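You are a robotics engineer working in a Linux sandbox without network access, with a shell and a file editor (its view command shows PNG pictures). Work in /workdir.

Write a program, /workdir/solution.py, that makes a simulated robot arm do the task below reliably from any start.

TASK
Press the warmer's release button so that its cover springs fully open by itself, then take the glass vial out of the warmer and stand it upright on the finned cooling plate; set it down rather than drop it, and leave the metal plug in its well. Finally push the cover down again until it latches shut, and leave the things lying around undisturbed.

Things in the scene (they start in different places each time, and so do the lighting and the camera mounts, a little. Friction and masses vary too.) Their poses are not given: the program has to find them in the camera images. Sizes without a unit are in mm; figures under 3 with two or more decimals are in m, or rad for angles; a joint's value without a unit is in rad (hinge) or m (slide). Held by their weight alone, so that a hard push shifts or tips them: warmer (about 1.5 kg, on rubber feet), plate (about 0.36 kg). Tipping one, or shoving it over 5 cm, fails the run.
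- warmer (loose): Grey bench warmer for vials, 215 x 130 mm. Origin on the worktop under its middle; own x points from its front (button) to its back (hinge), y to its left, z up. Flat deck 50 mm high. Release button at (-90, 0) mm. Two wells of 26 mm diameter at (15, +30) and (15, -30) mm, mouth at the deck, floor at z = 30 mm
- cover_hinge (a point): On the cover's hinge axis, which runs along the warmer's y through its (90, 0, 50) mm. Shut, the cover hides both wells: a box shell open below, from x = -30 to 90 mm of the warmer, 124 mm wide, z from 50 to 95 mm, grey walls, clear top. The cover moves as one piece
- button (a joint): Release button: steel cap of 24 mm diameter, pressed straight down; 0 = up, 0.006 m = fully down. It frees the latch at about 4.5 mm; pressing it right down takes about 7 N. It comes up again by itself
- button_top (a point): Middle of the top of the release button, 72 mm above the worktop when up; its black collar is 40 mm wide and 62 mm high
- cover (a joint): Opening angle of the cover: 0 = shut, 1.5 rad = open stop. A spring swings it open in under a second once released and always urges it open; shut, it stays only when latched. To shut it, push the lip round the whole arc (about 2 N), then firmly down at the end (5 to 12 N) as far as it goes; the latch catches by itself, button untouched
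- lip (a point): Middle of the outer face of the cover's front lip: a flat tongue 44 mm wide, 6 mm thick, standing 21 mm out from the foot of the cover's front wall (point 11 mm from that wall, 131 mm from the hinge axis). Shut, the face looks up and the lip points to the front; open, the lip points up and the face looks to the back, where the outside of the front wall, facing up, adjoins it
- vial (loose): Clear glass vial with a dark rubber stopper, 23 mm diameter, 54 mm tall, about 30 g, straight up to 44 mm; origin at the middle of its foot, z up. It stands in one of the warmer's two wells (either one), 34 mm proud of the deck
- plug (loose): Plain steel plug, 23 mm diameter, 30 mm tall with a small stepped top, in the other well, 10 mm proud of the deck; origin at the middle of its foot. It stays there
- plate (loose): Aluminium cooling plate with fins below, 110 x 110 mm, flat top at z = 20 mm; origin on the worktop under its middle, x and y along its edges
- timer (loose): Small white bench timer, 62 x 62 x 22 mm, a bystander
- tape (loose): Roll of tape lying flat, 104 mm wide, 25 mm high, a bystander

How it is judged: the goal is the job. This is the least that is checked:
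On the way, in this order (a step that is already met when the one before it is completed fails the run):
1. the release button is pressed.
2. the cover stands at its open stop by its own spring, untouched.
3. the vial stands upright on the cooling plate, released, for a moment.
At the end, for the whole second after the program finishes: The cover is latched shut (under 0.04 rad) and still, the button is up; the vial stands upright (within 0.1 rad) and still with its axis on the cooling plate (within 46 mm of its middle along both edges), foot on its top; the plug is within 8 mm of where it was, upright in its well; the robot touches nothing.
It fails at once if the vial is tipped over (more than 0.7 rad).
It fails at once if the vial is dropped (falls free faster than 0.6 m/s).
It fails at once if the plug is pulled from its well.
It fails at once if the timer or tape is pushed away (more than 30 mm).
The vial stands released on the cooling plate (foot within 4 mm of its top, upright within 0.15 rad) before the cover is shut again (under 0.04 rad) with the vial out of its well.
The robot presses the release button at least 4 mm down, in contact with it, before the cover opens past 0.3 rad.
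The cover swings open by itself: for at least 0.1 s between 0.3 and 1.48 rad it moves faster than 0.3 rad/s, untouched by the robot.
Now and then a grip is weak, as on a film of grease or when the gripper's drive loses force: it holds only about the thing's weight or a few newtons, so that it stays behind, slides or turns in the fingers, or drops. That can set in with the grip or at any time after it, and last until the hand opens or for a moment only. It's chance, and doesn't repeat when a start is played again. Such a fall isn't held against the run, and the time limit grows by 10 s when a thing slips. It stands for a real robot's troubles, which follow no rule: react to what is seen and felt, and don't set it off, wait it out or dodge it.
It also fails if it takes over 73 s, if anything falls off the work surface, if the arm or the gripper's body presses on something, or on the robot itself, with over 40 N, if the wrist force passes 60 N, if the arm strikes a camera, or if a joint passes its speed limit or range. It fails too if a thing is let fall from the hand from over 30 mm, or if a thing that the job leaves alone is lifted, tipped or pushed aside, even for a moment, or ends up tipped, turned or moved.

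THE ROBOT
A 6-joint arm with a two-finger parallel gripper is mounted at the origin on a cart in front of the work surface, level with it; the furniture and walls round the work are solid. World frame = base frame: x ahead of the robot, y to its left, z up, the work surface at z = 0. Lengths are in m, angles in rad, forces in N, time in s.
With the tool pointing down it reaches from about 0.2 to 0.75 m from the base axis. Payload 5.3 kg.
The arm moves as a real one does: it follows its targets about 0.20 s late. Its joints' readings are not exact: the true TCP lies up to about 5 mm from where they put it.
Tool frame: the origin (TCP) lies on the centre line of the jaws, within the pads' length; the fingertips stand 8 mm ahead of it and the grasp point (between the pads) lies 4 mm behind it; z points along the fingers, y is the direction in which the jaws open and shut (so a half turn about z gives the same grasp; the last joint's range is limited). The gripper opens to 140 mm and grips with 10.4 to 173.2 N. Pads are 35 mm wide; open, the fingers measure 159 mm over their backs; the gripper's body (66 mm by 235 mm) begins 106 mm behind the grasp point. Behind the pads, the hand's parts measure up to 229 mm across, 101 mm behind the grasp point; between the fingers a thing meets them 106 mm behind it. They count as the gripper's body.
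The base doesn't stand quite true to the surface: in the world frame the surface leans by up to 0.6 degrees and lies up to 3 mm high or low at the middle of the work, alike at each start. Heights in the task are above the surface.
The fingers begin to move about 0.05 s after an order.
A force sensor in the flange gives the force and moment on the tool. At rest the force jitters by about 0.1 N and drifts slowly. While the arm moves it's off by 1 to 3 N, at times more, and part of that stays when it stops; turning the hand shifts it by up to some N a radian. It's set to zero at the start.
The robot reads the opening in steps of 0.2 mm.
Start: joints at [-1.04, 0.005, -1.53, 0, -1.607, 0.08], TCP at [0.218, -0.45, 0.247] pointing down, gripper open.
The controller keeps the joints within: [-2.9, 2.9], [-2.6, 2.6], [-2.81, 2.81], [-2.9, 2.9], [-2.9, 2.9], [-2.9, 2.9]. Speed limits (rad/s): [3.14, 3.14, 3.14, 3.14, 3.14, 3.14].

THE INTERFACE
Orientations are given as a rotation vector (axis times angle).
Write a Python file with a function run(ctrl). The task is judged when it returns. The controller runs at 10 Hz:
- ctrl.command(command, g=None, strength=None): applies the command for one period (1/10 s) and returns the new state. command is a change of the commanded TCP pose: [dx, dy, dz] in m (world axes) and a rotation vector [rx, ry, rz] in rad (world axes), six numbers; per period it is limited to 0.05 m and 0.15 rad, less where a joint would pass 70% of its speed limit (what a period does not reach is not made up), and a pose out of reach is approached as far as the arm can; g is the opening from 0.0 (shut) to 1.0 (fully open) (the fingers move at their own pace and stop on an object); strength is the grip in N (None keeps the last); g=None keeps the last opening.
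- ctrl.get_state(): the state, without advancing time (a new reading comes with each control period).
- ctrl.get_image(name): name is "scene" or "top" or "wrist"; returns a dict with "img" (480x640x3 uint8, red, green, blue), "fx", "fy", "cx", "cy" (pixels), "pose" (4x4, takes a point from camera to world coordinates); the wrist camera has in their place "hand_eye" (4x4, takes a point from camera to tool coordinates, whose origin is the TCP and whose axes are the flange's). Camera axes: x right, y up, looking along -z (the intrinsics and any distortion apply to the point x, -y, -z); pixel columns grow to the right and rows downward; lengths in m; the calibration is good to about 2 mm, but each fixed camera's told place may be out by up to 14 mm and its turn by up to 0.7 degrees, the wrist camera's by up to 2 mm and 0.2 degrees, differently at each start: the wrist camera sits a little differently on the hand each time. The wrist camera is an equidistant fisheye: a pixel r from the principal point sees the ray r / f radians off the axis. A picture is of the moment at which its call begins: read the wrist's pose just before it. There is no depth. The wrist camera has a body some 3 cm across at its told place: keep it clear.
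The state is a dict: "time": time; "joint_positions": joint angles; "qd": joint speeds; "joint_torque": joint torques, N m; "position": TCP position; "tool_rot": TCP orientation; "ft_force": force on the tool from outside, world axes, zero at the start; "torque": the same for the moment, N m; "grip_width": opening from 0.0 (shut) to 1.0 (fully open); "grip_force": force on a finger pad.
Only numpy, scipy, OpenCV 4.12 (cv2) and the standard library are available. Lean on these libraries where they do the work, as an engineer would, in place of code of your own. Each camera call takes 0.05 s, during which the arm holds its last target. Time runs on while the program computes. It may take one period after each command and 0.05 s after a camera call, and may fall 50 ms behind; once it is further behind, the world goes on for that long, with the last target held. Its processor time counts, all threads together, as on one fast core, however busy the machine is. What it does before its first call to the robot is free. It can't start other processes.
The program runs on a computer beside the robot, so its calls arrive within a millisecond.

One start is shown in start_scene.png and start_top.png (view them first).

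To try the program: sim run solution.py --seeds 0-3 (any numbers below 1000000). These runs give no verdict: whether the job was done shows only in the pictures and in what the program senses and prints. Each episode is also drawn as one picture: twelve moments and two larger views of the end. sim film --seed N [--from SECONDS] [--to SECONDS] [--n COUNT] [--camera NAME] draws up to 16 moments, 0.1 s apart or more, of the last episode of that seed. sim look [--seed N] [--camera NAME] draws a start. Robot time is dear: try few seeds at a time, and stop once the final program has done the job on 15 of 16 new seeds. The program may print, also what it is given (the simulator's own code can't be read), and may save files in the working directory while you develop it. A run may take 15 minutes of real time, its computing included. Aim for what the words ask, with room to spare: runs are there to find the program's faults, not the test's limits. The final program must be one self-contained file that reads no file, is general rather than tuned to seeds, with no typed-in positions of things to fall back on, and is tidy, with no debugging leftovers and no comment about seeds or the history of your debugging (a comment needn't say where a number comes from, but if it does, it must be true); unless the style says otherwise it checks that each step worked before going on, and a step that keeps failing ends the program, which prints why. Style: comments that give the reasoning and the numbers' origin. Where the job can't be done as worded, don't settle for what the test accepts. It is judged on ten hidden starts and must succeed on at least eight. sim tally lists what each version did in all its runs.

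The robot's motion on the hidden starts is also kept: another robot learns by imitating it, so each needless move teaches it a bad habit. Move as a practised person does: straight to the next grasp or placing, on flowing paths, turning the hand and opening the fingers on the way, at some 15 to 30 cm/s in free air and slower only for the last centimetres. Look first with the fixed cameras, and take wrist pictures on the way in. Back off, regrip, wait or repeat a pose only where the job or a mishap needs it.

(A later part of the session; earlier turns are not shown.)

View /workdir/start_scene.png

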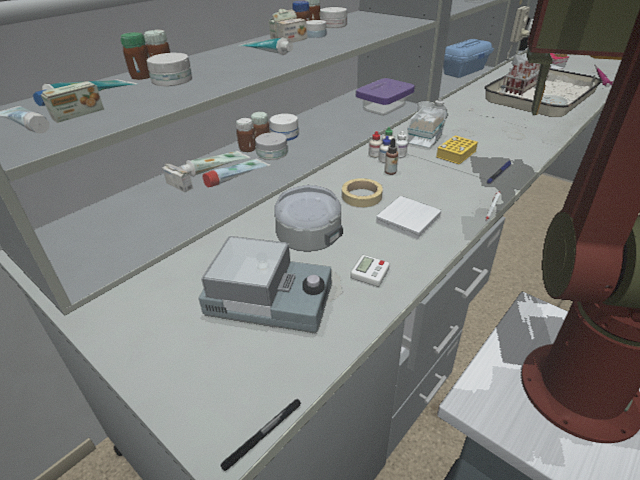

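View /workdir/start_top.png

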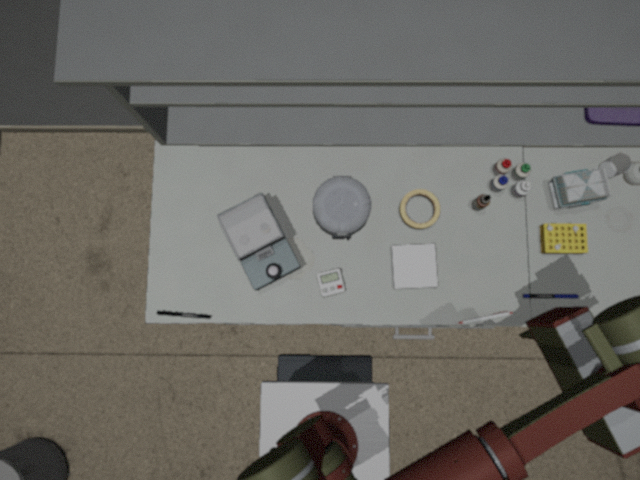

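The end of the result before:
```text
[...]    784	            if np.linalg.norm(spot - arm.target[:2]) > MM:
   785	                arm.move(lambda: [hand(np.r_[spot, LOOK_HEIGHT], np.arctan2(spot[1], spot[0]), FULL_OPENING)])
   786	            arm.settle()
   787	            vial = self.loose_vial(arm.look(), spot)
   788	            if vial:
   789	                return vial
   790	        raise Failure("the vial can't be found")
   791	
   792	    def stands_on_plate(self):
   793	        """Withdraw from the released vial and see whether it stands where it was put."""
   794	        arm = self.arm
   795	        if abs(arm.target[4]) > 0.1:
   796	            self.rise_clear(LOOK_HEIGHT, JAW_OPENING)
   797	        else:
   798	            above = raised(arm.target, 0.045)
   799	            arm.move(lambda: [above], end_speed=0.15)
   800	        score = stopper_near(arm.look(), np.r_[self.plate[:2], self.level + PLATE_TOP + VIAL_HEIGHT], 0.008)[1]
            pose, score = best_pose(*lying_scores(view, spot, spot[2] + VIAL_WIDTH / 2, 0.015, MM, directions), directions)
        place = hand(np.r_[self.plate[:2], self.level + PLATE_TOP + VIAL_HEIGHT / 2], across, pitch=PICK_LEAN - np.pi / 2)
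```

```bash
cd /workdir; PYTHONPATH=dev python3 - <<'E'
import ed
from ed import *
between("    def let_go(","        arm.ease()",'''    def let_go(self, lowest):
        """Lower the vial until its foot is felt to land, and release it. In a weak grip it slides
        up between the fingers instead of being felt, so they stop at the height lowest."""
        arm = self.arm
        arm.feel_down(arm.free_lift() + 3.5, lowest)
''')
sub('''            self.let_go(place())
''','''            if min(arm.grips[began:]) < GRIP / 3 or slide() > 0.006:
                print(f"The grip weakened on the way; the vial slid about {slide() / MM:.0f} mm.")
            self.let_go(place()[2] - slide() - HEIGHT_DOUBT)
''')
sub("        start = arm.target\n        seated","        start, began = arm.target, len(arm.grips)\n        seated")
sub("self.let_go(back)","self.let_go(start[2] + 0.001)")
sub("self.let_go(place)","self.let_go(place[2] - HEIGHT_DOUBT)")
sub("LOOK_HEIGHT = 0.215","HEIGHT_DOUBT = 0.007                            # the bench's lean between warmer and plate, and the arm's error\nLOOK_HEIGHT = 0.215")
sub("The fixed cameras give the rough layout.","The top camera gives the rough layout.")
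sub("Every contact is ended by the force sensor.","The force sensor ends each downward push.")
sub("# mm: shut fingers are 159 - 140 mm thick at the tip","# mm: one finger's thickness at the tip, (159 - 140) / 2")
sub("PLATE_TOP, PLATE_HALF = 0.020, 0.054             # the flat of its top, as measured in pictures","PLATE_TOP, PLATE_HALF = 0.020, 0.054            # its top's edges show 1 mm inside the given size")
sub("# a stopper scores 0.2 to 0.5, the plug about 0.1 or less","# a clear stopper scores 0.3 to 0.5, the plug about 0.1 at most")
sub("# shadows and the frame hide a third of the edges","# a good fit finds 0.6 to 0.9; the rest is hidden or in shadow")
sub('''            pose, score = best_pose(*lying_scores(view, spot, spot[2] + VIAL_WIDTH / 2, 0.015, MM, directions), directions)
''','''            scores, grid = lying_scores(view, spot, spot[2] + VIAL_WIDTH / 2, 0.015, MM, directions)
            pose, score = best_pose(scores, grid, directions)
''')
sub('''        place = hand(np.r_[self.plate[:2], self.level + PLATE_TOP + VIAL_HEIGHT / 2], across, pitch=PICK_LEAN - np.pi / 2)
''','''        place = hand(np.r_[self.plate[:2], self.level + PLATE_TOP + VIAL_HEIGHT / 2], across,
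                     pitch=PICK_LEAN - np.pi / 2)
''')
between("    def rise_clear","    def search_vial",'''    def rise_clear(self, opening):
        """Straight up off whatever is between the fingers, then on to the height for looking,
        standing the hand upright."""
        start = self.arm.target
        rise = max(self.level + LOOK_HEIGHT - start[2], 0.0)
        self.arm.move(lambda: [raised(start, min(rise, 0.05), max(start[6], JAW_OPENING)),
                               hand(start[:3] + [0, 0, rise], start[3], opening)], speed=0.2)

''')
ed.t=ed.t.replace("rise_clear(LOOK_HEIGHT, ","rise_clear(")
sub('''        view = arm.look()
        vial = self.vial_in_well(view)
        if vial and np''','''        vial = self.vial_in_well(arm.look())
        if vial and np''')
save()
E
tail -n 85 solution.py; sim run solution.py --seeds 100-103
```

```text
            vial = self.loose_vial(arm.look(), spot)
            if vial:
                return vial
        raise Failure("the vial can't be found")

    def stands_on_plate(self):
        """Withdraw from the released vial and see whether it stands where it was put."""
        arm = self.arm
        if abs(arm.target[4]) > 0.1:
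            self.rise_clear(JAW_OPENING)
        else:
            above = raised(arm.target, 0.045)
            arm.move(lambda: [above], end_speed=0.15)
        score = stopper_near(arm.look(), np.r_[self.plate[:2], self.level + PLATE_TOP + VIAL_HEIGHT], 0.008)[1]
        return score > STOPPER_SEEN

    def move_vial(self, vial):
        for _ in range(TRIES):
            if vial.lying is not None:
                released = self.stand_up(vial)
            elif np.abs(to_local(self.plate, vial.spot)[:2]).max() < 30:
                return                          # found standing well within the plate
            else:
                released = self.grasp(vial) and self.carry()
            if released and self.stands_on_plate():
                return
            print("The vial did not reach the plate; looking for it.")
            vial = self.search_vial()
        raise Failure("the vial keeps slipping")

    # ---- shutting the cover

    def on_lip(self, angle, gap=0.0):
        """The pose of the shut fingers that holds the lip at angle, or stands gap mm off it.
        They present their thin side, 7 mm clear of the cover's front wall. The hand leans to the
        front by the taper of the fingers' backs, which also keeps it from the furniture behind.
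        High up the fingers' leading corner pushes the lip's face; low down their flat end rests
        on the lip's tip."""
        tilt = angle + FINGER_TAPER
        along = COVER_LENGTH + 7 + TIP_HALF * abs(np.cos(tilt))
        above = LIP_THICK + min(TIP_HALF * np.sin(tilt), (LIP_END - along) * abs(np.tan(tilt)))
        return hand(self.at(*on_cover(angle, along, 0, above + gap)), self.side_heading(), roll=FINGER_TAPER)

    def shut_cover(self):
        arm = self.arm

        def watch(view):
            if np.linalg.norm(view.eye[:2] - self.warmer[:2]) < 0.2:
                self.track_warmer(view, shut=False)

        for _ in range(TRIES):
            start = arm.target
            over = max(self.level + LOOK_HEIGHT - start[2], 0.0)

            def route():
                behind = self.on_lip(OPEN_ANGLE, 14)
                return [raised(start, 0.25 * over), raised(start, 0.7 * over, opening=0.0),
                        raised(behind, 0.06), raised(behind, 0.01), self.on_lip(OPEN_ANGLE, 5)]

            arm.move(route, end_speed=0.06, watch=watch)
            free = arm.free_lift()
            # The latch is felt from about 0.1 rad; it takes up to 25 N and then lets the cover
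            # snap down. So only force met at the height of the shut lip is the final stop.
            arm.move(lambda: [self.on_lip(a) for a in np.linspace(OPEN_ANGLE - 0.05, 0.11, 14)],
                     speed=0.18, end_speed=0.025)
            arm.move(lambda: [self.on_lip(0.0, 2.0)], speed=0.02, end_speed=CREEP)
            shut = self.on_lip(0.0)
            arm.feel_down(free + 32, shut[2] + 0.003)
            arm.feel_down(free + 12, shut[2] - 0.008)
            arm.ease()
            arm.move(lambda: [raised(shut, 0.06)])
            arm.settle()
            angle = cover_angle(arm.look(), self.warmer)
            if angle < 0.15:                    # unlatched, it would have followed the fingers up
                return
        raise Failure("the cover doesn't latch")


def run(ctrl):
    try:
        job = Job(ctrl)
        job.move_vial(job.open_cover())
        job.shut_cover()
    except Failure as reason:
        print("Stopped:", reason)
seed 100: ran (23.11 s, 0.26 s of it while the program computed)
  peaks (forces smoothed over 0.04 s; joint_speed as a share of its limit): {'wrist_N': 19.07, 'joint_speed': 0.23}
seed 101: ran (22.49 s, 0.14 s of it while the program computed)
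  peaks (forces smoothed over 0.04 s; joint_speed as a share of its limit): {'wrist_N': 16.79, 'joint_speed': 0.2}
seed 102: ran (22.7 s, 0.35 s of it while the program computed)
  peaks (forces smoothed over 0.04 s; joint_speed as a share of its limit): {'wrist_N': 20.33, 'joint_speed': 0.23}
seed 103: ran (25.84 s, 0.34 s of it while the program computed)
  peaks (forces smoothed over 0.04 s; joint_speed as a share of its limit): {'wrist_N': 21.38, 'joint_speed': 0.2}
  printed:
    The vial did not reach the plate; looking for it.
seed 100 drawn, picture: /workdir/pics/film_21_100.png
seed 101 drawn, picture: /workdir/pics/film_21_101.png
seed 102 drawn, picture: /workdir/pics/film_21_102.png
seed 103 drawn, picture: /workdir/pics/film_21_103.png
4 run
```

```bash
cd /workdir; cat > dev/ends.py <<'E'
import sys,glob,os,cv2,numpy as np
rows=[]
for s in sys.argv[1:]:
    a=cv2.imread(max(glob.glob(f'pics/film_*_{s}.png'),key=os.path.getmtime))
    z=lambda b:cv2.resize(b,(int(b.shape[1]*330/b.shape[0]),330),interpolation=cv2.INTER_CUBIC)
    r=np.hstack([z(a[20:200,50:250]),z(a[470:650,950:1150]),z(a[830:990,160:400]),z(a[800:990,850:1080])]);cv2.putText(r,s,(5,20),0,.7,(0,255,255),2);rows.append(r)
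cv2.imwrite('m.png',np.vstack(rows))
E
python3 dev/ends.py 100 101 102 103; sim film --seed 103 --from 7.5 --to 13.5 --n 16 --camera wrist
```

View /workdir/m.png

```text
picture: /workdir/pics/part_1_103.png
```

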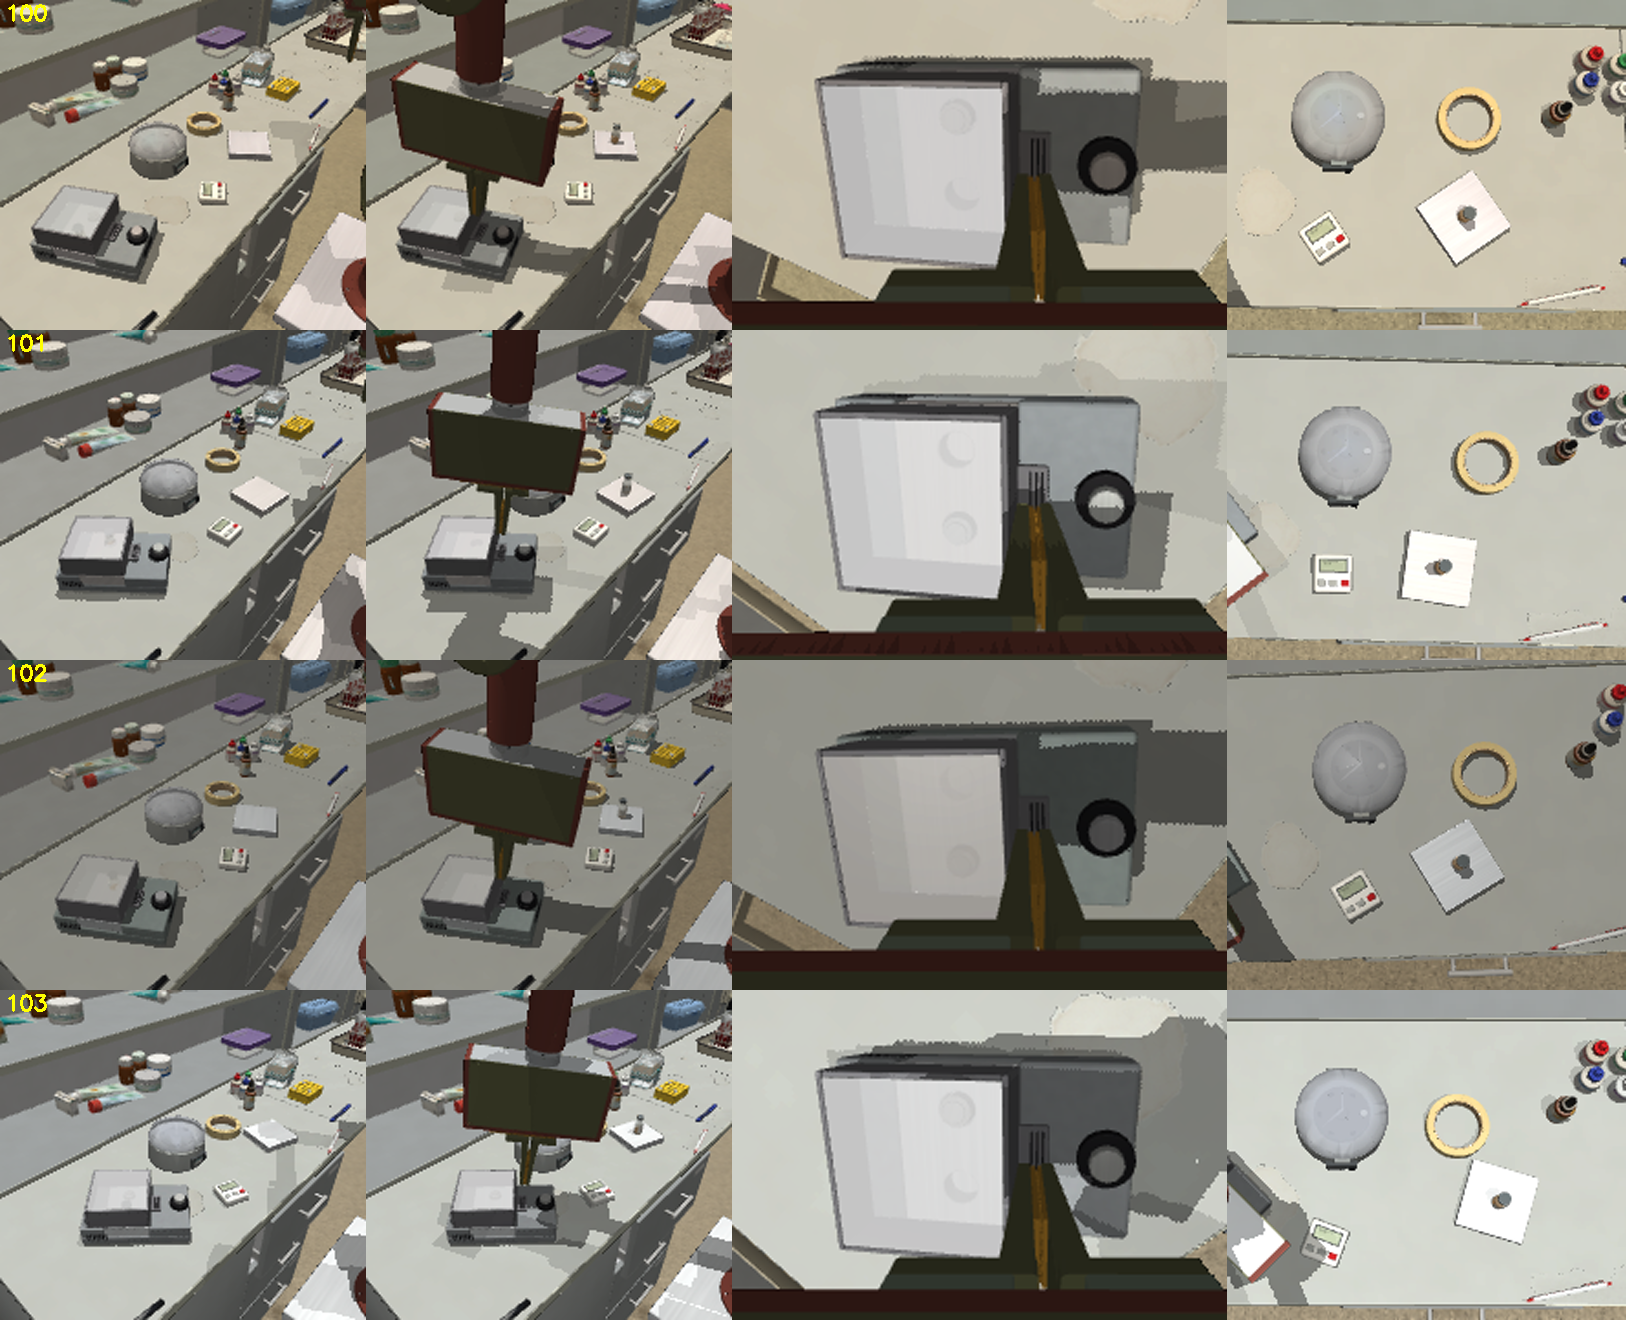

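View /workdir/pics/part_1_103.png

```bash
cd /workdir; sim run solution.py --seeds 104-109 | grep -v drawn; python3 dev/ends.py 104 105 106 107 108 109
```

View /workdir/m.png

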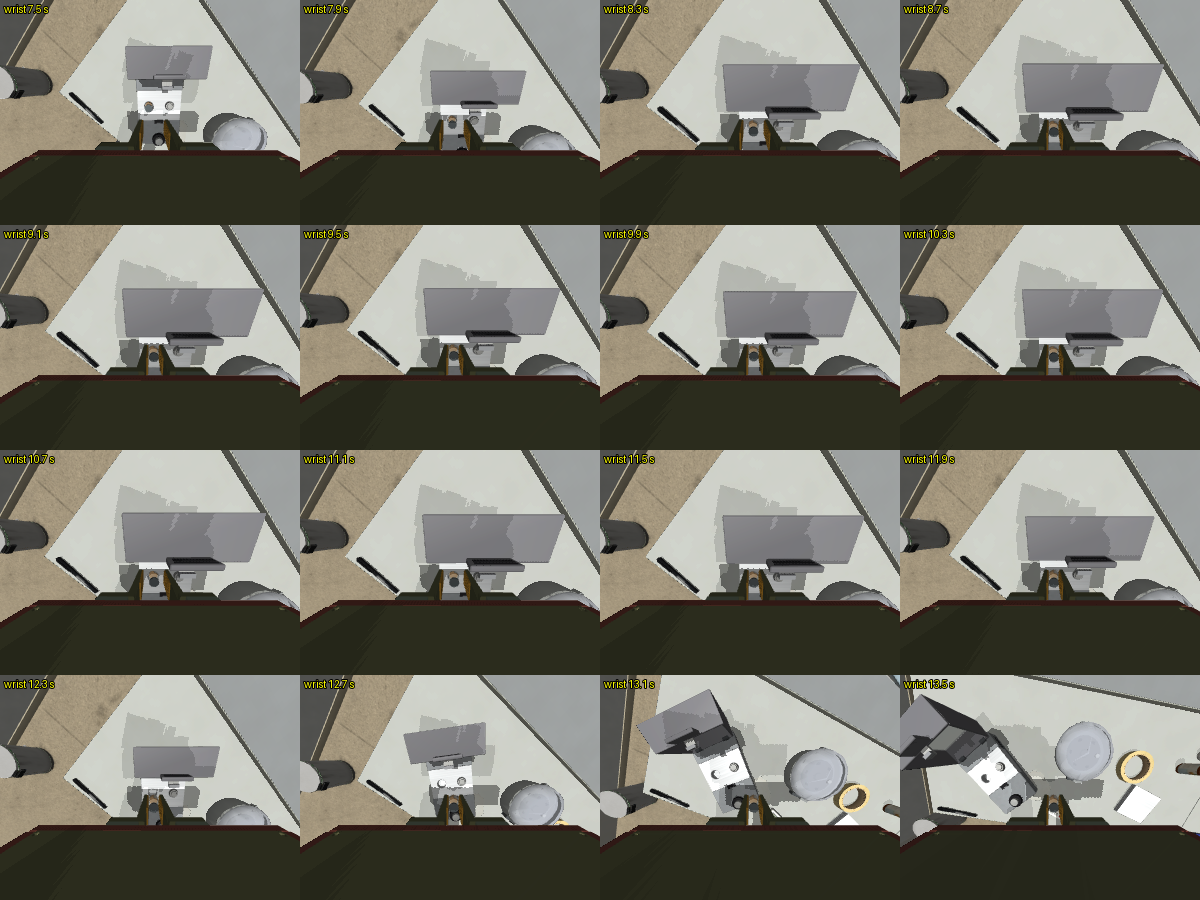

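```text
seed 104: ran (23.7 s, 0.3 s of it while the program computed)
  peaks (forces smoothed over 0.04 s; joint_speed as a share of its limit): {'wrist_N': 20.27, 'joint_speed': 0.24}
seed 105: ran (24.15 s, 0.3 s of it while the program computed)
  peaks (forces smoothed over 0.04 s; joint_speed as a share of its limit): {'wrist_N': 20.52, 'joint_speed': 0.23}
seed 106: ran (22.75 s, 0.3 s of it while the program computed)
  peaks (forces smoothed over 0.04 s; joint_speed as a share of its limit): {'wrist_N': 18.68, 'joint_speed': 0.2}
seed 107: ran (22.98 s, 0.28 s of it while the program computed)
  peaks (forces smoothed over 0.04 s; joint_speed as a share of its limit): {'wrist_N': 20.74, 'joint_speed': 0.2}
seed 108: ran (22.77 s, 0.17 s of it while the program computed)
  peaks (forces smoothed over 0.04 s; joint_speed as a share of its limit): {'wrist_N': 20.67, 'joint_speed': 0.22}
seed 109: ran (23.44 s, 0.19 s of it while the program computed)
  peaks (forces smoothed over 0.04 s; joint_speed as a share of its limit): {'wrist_N': 21.13, 'joint_speed': 0.23}
6 run
```

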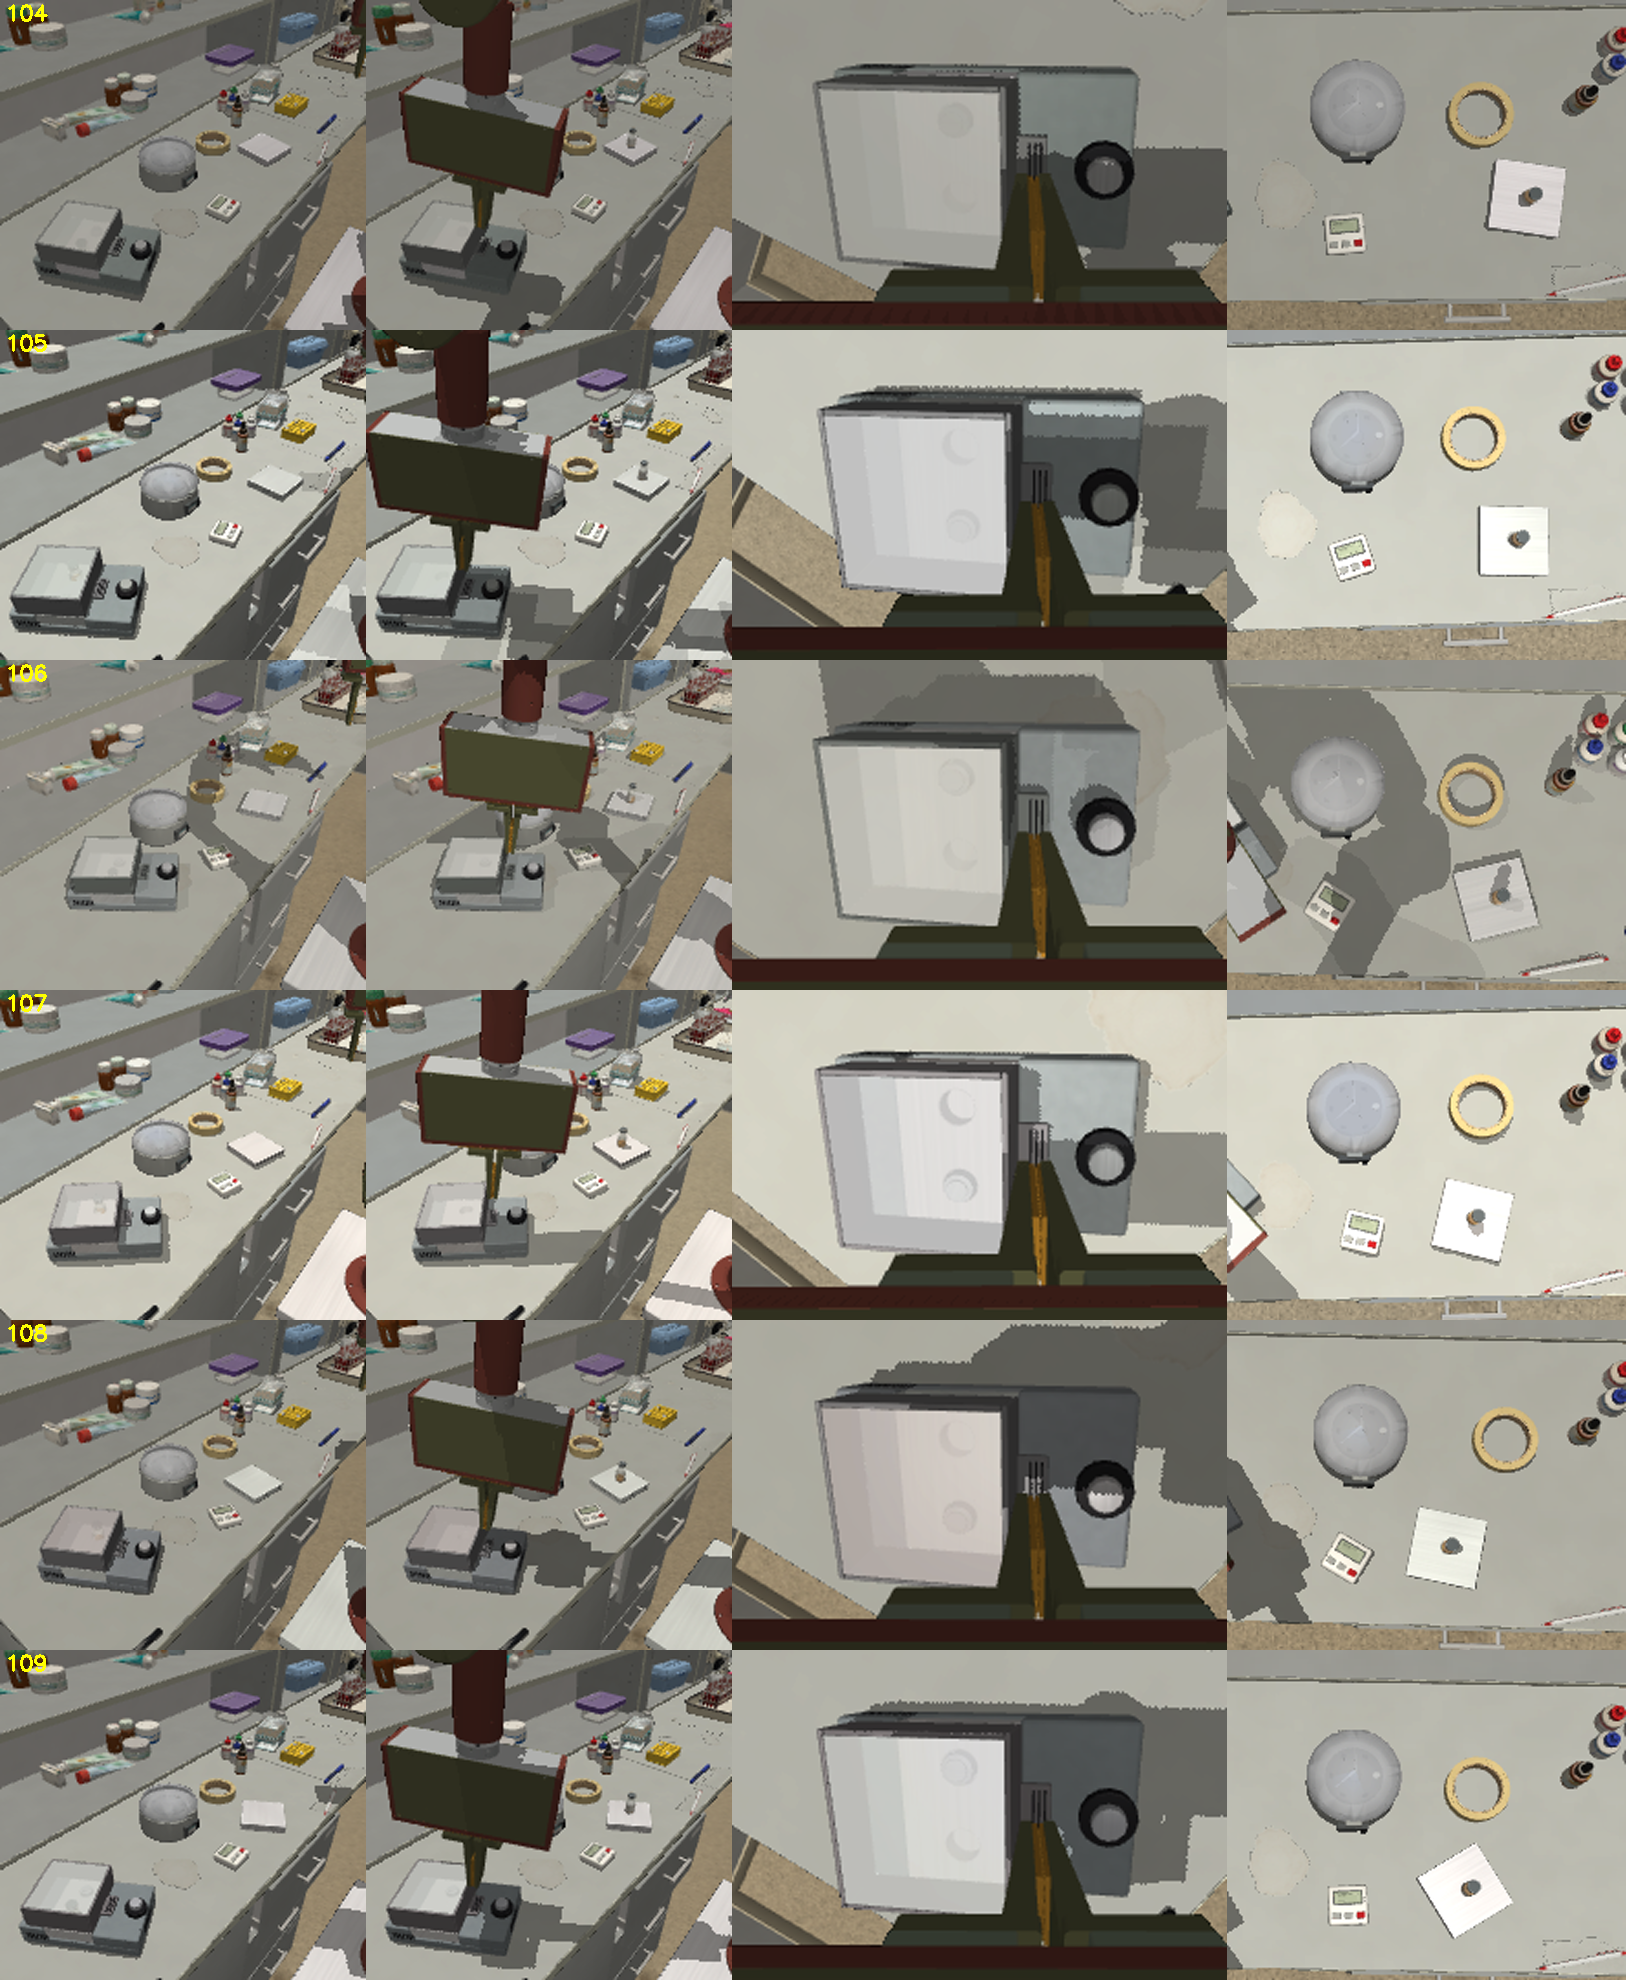

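```bash
cd /workdir; sim run solution.py --seeds 110-115 | grep -v drawn; python3 dev/ends.py 110 111 112 113 114 115; sim film --seed 104 --from 17.4 --to 22.2 --n 16; sim tally solution.py
```

View /workdir/m.png

View /workdir/pics/part_2_104.png

```text
seed 110: ran (23.24 s, 0.29 s of it while the program computed)
  peaks (forces smoothed over 0.04 s; joint_speed as a share of its limit): {'wrist_N': 21.44, 'joint_speed': 0.22}
seed 111: ran (22.84 s, 0.29 s of it while the program computed)
  peaks (forces smoothed over 0.04 s; joint_speed as a share of its limit): {'wrist_N': 21.62, 'joint_speed': 0.2}
seed 112: ran (28.61 s, 0.31 s of it while the program computed)
  peaks (forces smoothed over 0.04 s; joint_speed as a share of its limit): {'wrist_N': 19.13, 'joint_speed': 0.25}
  printed:
    The vial did not reach the plate; looking for it.
    The vial did not reach the plate; looking for it.
seed 113: ran (23.65 s, 0.25 s of it while the program computed)
  peaks (forces smoothed over 0.04 s; joint_speed as a share of its limit): {'wrist_N': 23.47, 'joint_speed': 0.2}
seed 114: ran (22.92 s, 0.27 s of it while the program computed)
  peaks (forces smoothed over 0.04 s; joint_speed as a share of its limit): {'wrist_N': 21.11, 'joint_speed': 0.19}
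seed 115: ran (4.77 s, 0.27 s of it while the program computed)
  peaks (forces smoothed over 0.04 s; joint_speed as a share of its limit): {'wrist_N': 2.06, 'joint_speed': 0.22}
  printed:
    Stopped: the wrist camera doesn't find the warmer
6 run
picture: /workdir/pics/part_2_104.png
version 1, dev/dump.py: 1 runs, on seeds 1; peak wrist force 0 N, highest fall 0 mm, largest shift of a thing to be left alone 0 mm
version 2, dev/x1.py: 1 runs, on seeds 6; peak wrist force 25 N, highest fall 0 mm, largest shift of a thing to be left alone 0 mm
version 3, dev/cur.py: 2 runs, on seeds 1,14; peak wrist force 17 N, highest fall 0 mm, largest shift of a thing to be left alone 0 mm
version 4, dev/cur.py: 6 runs, on seeds 14,20-24; peak wrist force 26 N, highest fall 0 mm, largest shift of a thing to be left alone 0 mm
version 5, dev/curd30.py: 1 runs, on seeds 30; peak wrist force 16 N, highest fall 40 mm, largest shift of a thing to be left alone 0 mm
version 6, dev/curd31.py: 1 runs, on seeds 31; peak wrist force 15 N, highest fall 75 mm, largest shift of a thing to be left alone 0 mm
version 7, dev/curd32.py: 1 runs, on seeds 32; peak wrist force 15 N, highest fall 73 mm, largest shift of a thing to be left alone 0 mm
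version 8, dev/curd30.py: 1 runs, on seeds 30; peak wrist force 21 N, highest fall 32 mm, largest shift of a thing to be left alone 0 mm
version 9, dev/curd31.py: 1 runs, on seeds 31; peak wrist force 24 N, highest fall 86 mm, largest shift of a thing to be left alone 0 mm
version 10, dev/curd32.py: 1 runs, on seeds 32; peak wrist force 22 N, highest fall 76 mm, largest shift of a thing to be left alone 0 mm
version 11, dev/curd33.py: 1 runs, on seeds 33; peak wrist force 21 N, highest fall 19 mm, largest shift of a thing to be left alone 0 mm
version 12, solution.py as it stands: 16 runs, on seeds 100-115; peak wrist force 24 N, highest fall 0 mm, largest shift of a thing to be left alone 0 mm
```

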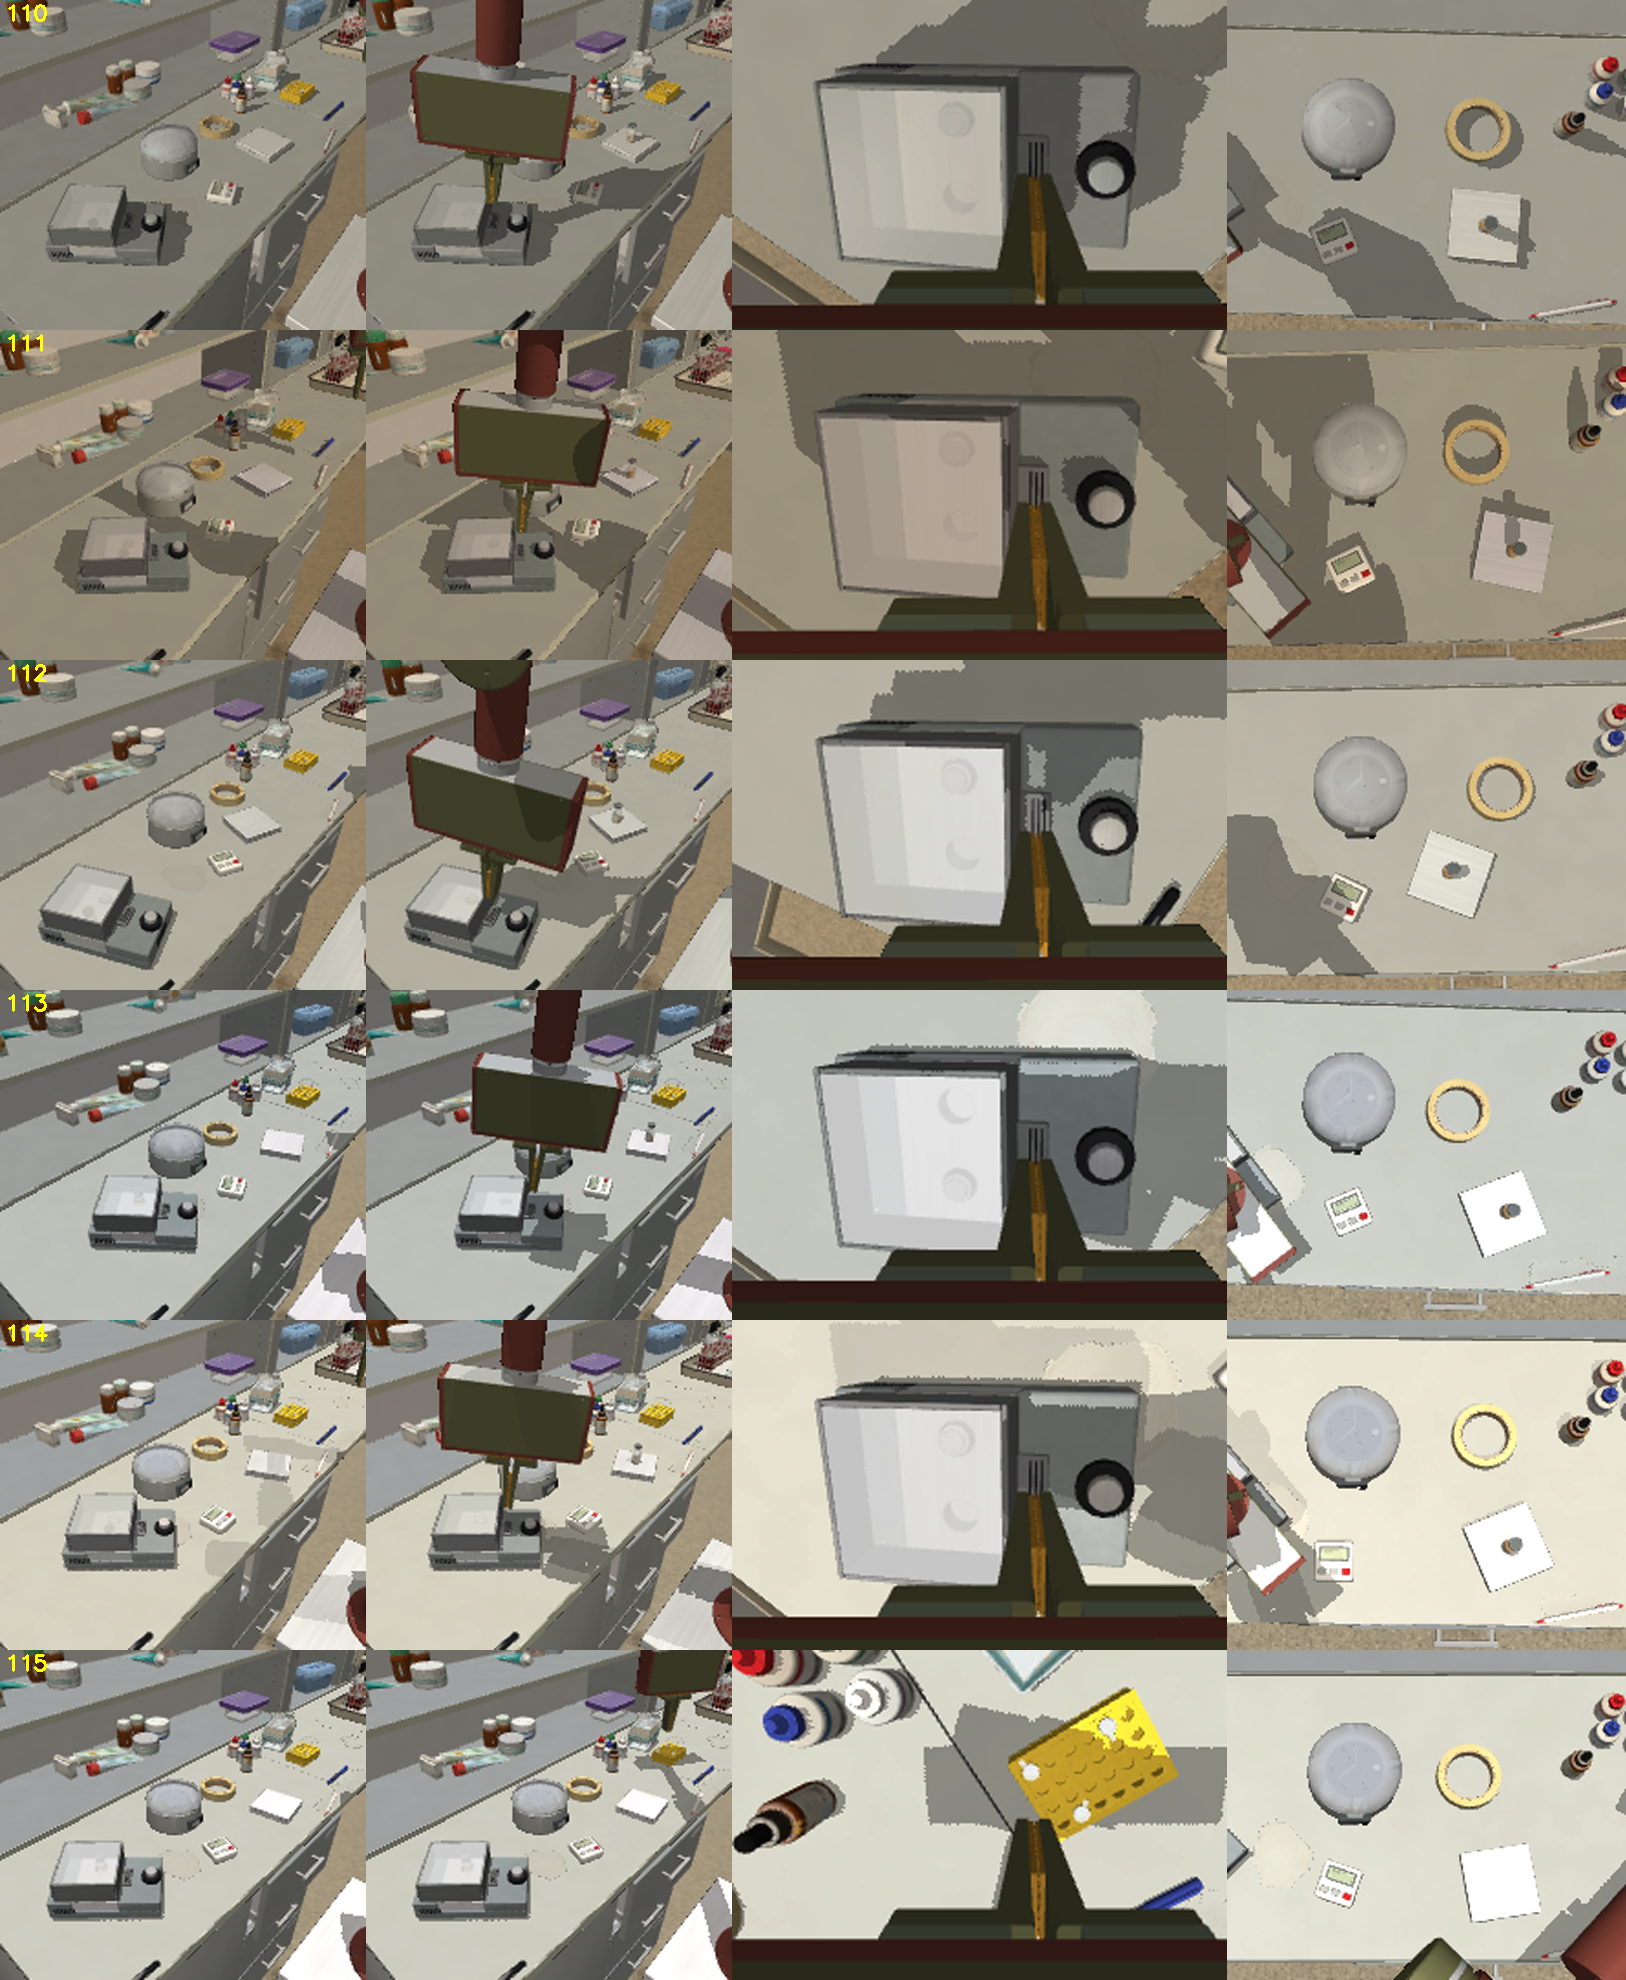

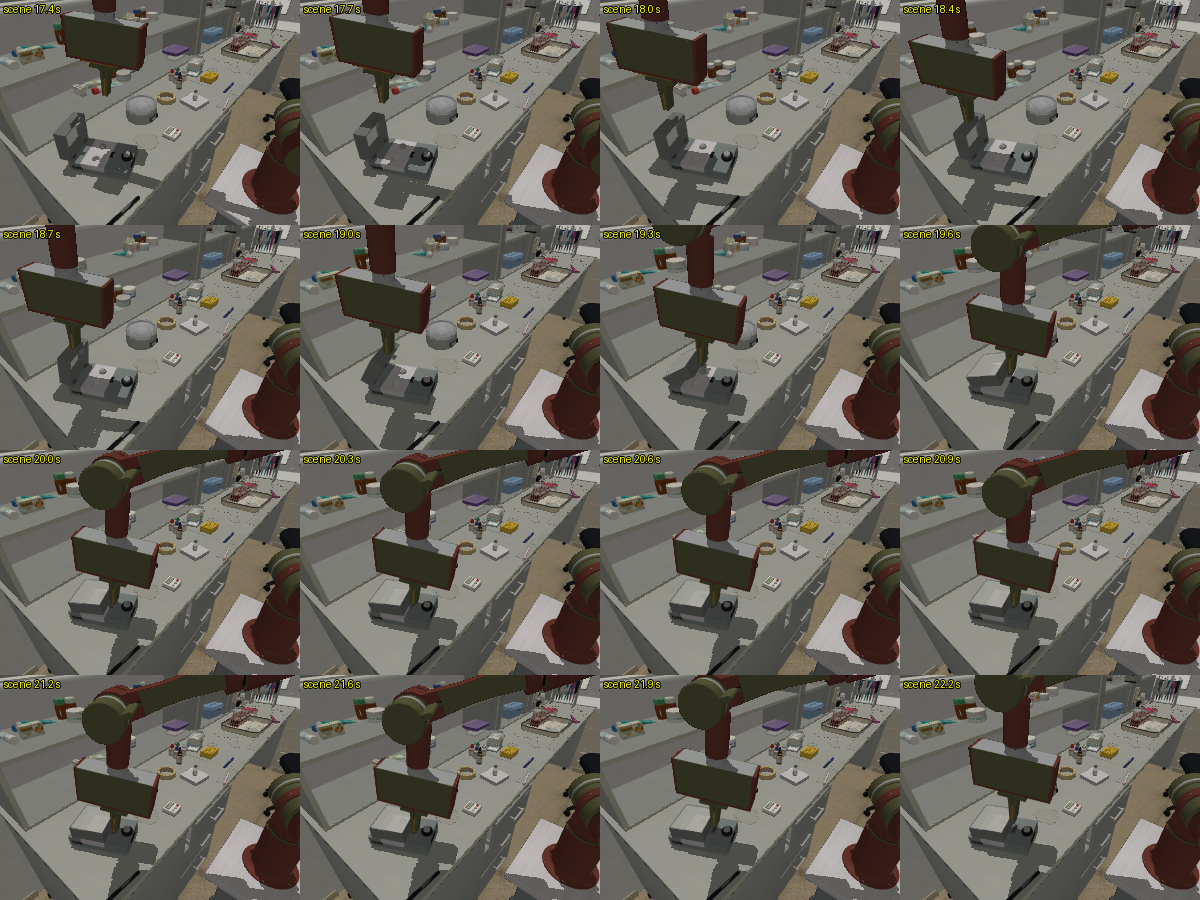

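```bash
cd /workdir; for s in $(seq 100 115) $(seq 200 283); do p=$(sim look --seed $s --camera top | awk '{print $2}'); mv $p looks/top_$s.png; done
cat > dev/t5.py <<'E'
import sys,pickle,glob,time;sys.path.insert(0,'.')
from solution import *
np.set_printoptions(precision=3,suppress=True)
d=pickle.load(open(glob.glob('data/start*')[0],'rb'))
edges = warmer_edges(np.array([0.0, 0.0, 1000.0]), shut=True)
R=[]
for f in sorted(glob.glob('looks/top_*')):
    v=View(dict(d['top'],img=cv2.imread(f)[...,::-1].copy()))
    out=[]
    for b in collars(v,BENCH_MIDDLE,BENCH_HALF,.002,6):
        out.append((max(edge_support(v,to_world(pose_from_button(b,y),edges)).sum()/len(edges) for y in np.arange(-1.57,1.57,.03)),b))
    good=[i for i,(s,b) in enumerate(out) if .1<b[1]<.3 and .34<b[0]<.45]
    g=good[0] if good else -1
    R.append((out[g][0]-max(s for i,(s,b) in enumerate(out) if i!=g),f,g,round(out[g][0],2),max(((round(s,2),b) for i,(s,b) in enumerate(out) if i!=g),key=lambda a:a[0])))
for r in sorted(R,key=lambda r:r[0])[:12]:print(r)
print([r[2] for r in R if r[2]!=0])
E
python3 dev/t5.py; sim film --seed 112 --from 8.2 --to 15.7 --n 16 --camera wrist
```

View /workdir/looks/top_115.png

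View /workdir/pics/part_3_112.png

```text
(np.float32(0.164352), 'looks/top_24.png', 0, np.float32(0.85), (np.float32(0.69), array([ 0.65 , -0.49 ,  0.066])))
(np.float32(0.21245635), 'looks/top_15.png', 0, np.float32(0.88), (np.float32(0.67), array([ 0.642, -0.484,  0.066])))
(np.float32(0.22307289), 'looks/top_243.png', 0, np.float32(0.88), (np.float32(0.66), array([ 0.622, -0.47 ,  0.066])))
(np.float32(0.22670996), 'looks/top_219.png', 0, np.float32(0.87), (np.float32(0.65), array([ 0.642, -0.45 ,  0.066])))
(np.float32(0.22721869), 'looks/top_42.png', 0, np.float32(0.84), (np.float32(0.61), array([ 0.604, -0.468,  0.066])))
(np.float32(0.23170829), 'looks/top_236.png', 0, np.float32(0.89), (np.float32(0.66), array([ 0.63 , -0.462,  0.066])))
(np.float32(0.23402184), 'looks/top_115.png', 2, np.float32(0.87), (np.float32(0.64), array([ 0.626, -0.48 ,  0.066])))
(np.float32(0.23495549), 'looks/top_6.png', 0, np.float32(0.88), (np.float32(0.64), array([ 0.636, -0.468,  0.066])))
(np.float32(0.23845577), 'looks/top_32.png', 0, np.float32(0.9), (np.float32(0.66), array([ 0.632, -0.456,  0.066])))
(np.float32(0.24081767), 'looks/top_201.png', 0, np.float32(0.88), (np.float32(0.64), array([ 0.592, -0.448,  0.066])))
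(np.float32(0.24112141), 'looks/top_200.png', 0, np.float32(0.9), (np.float32(0.66), array([ 0.604, -0.466,  0.066])))
(np.float32(0.24292153), 'looks/top_9.png', 0, np.float32(0.9), (np.float32(0.66), array([ 0.632, -0.486,  0.066])))
[2]
picture: /workdir/pics/part_3_112.png
```

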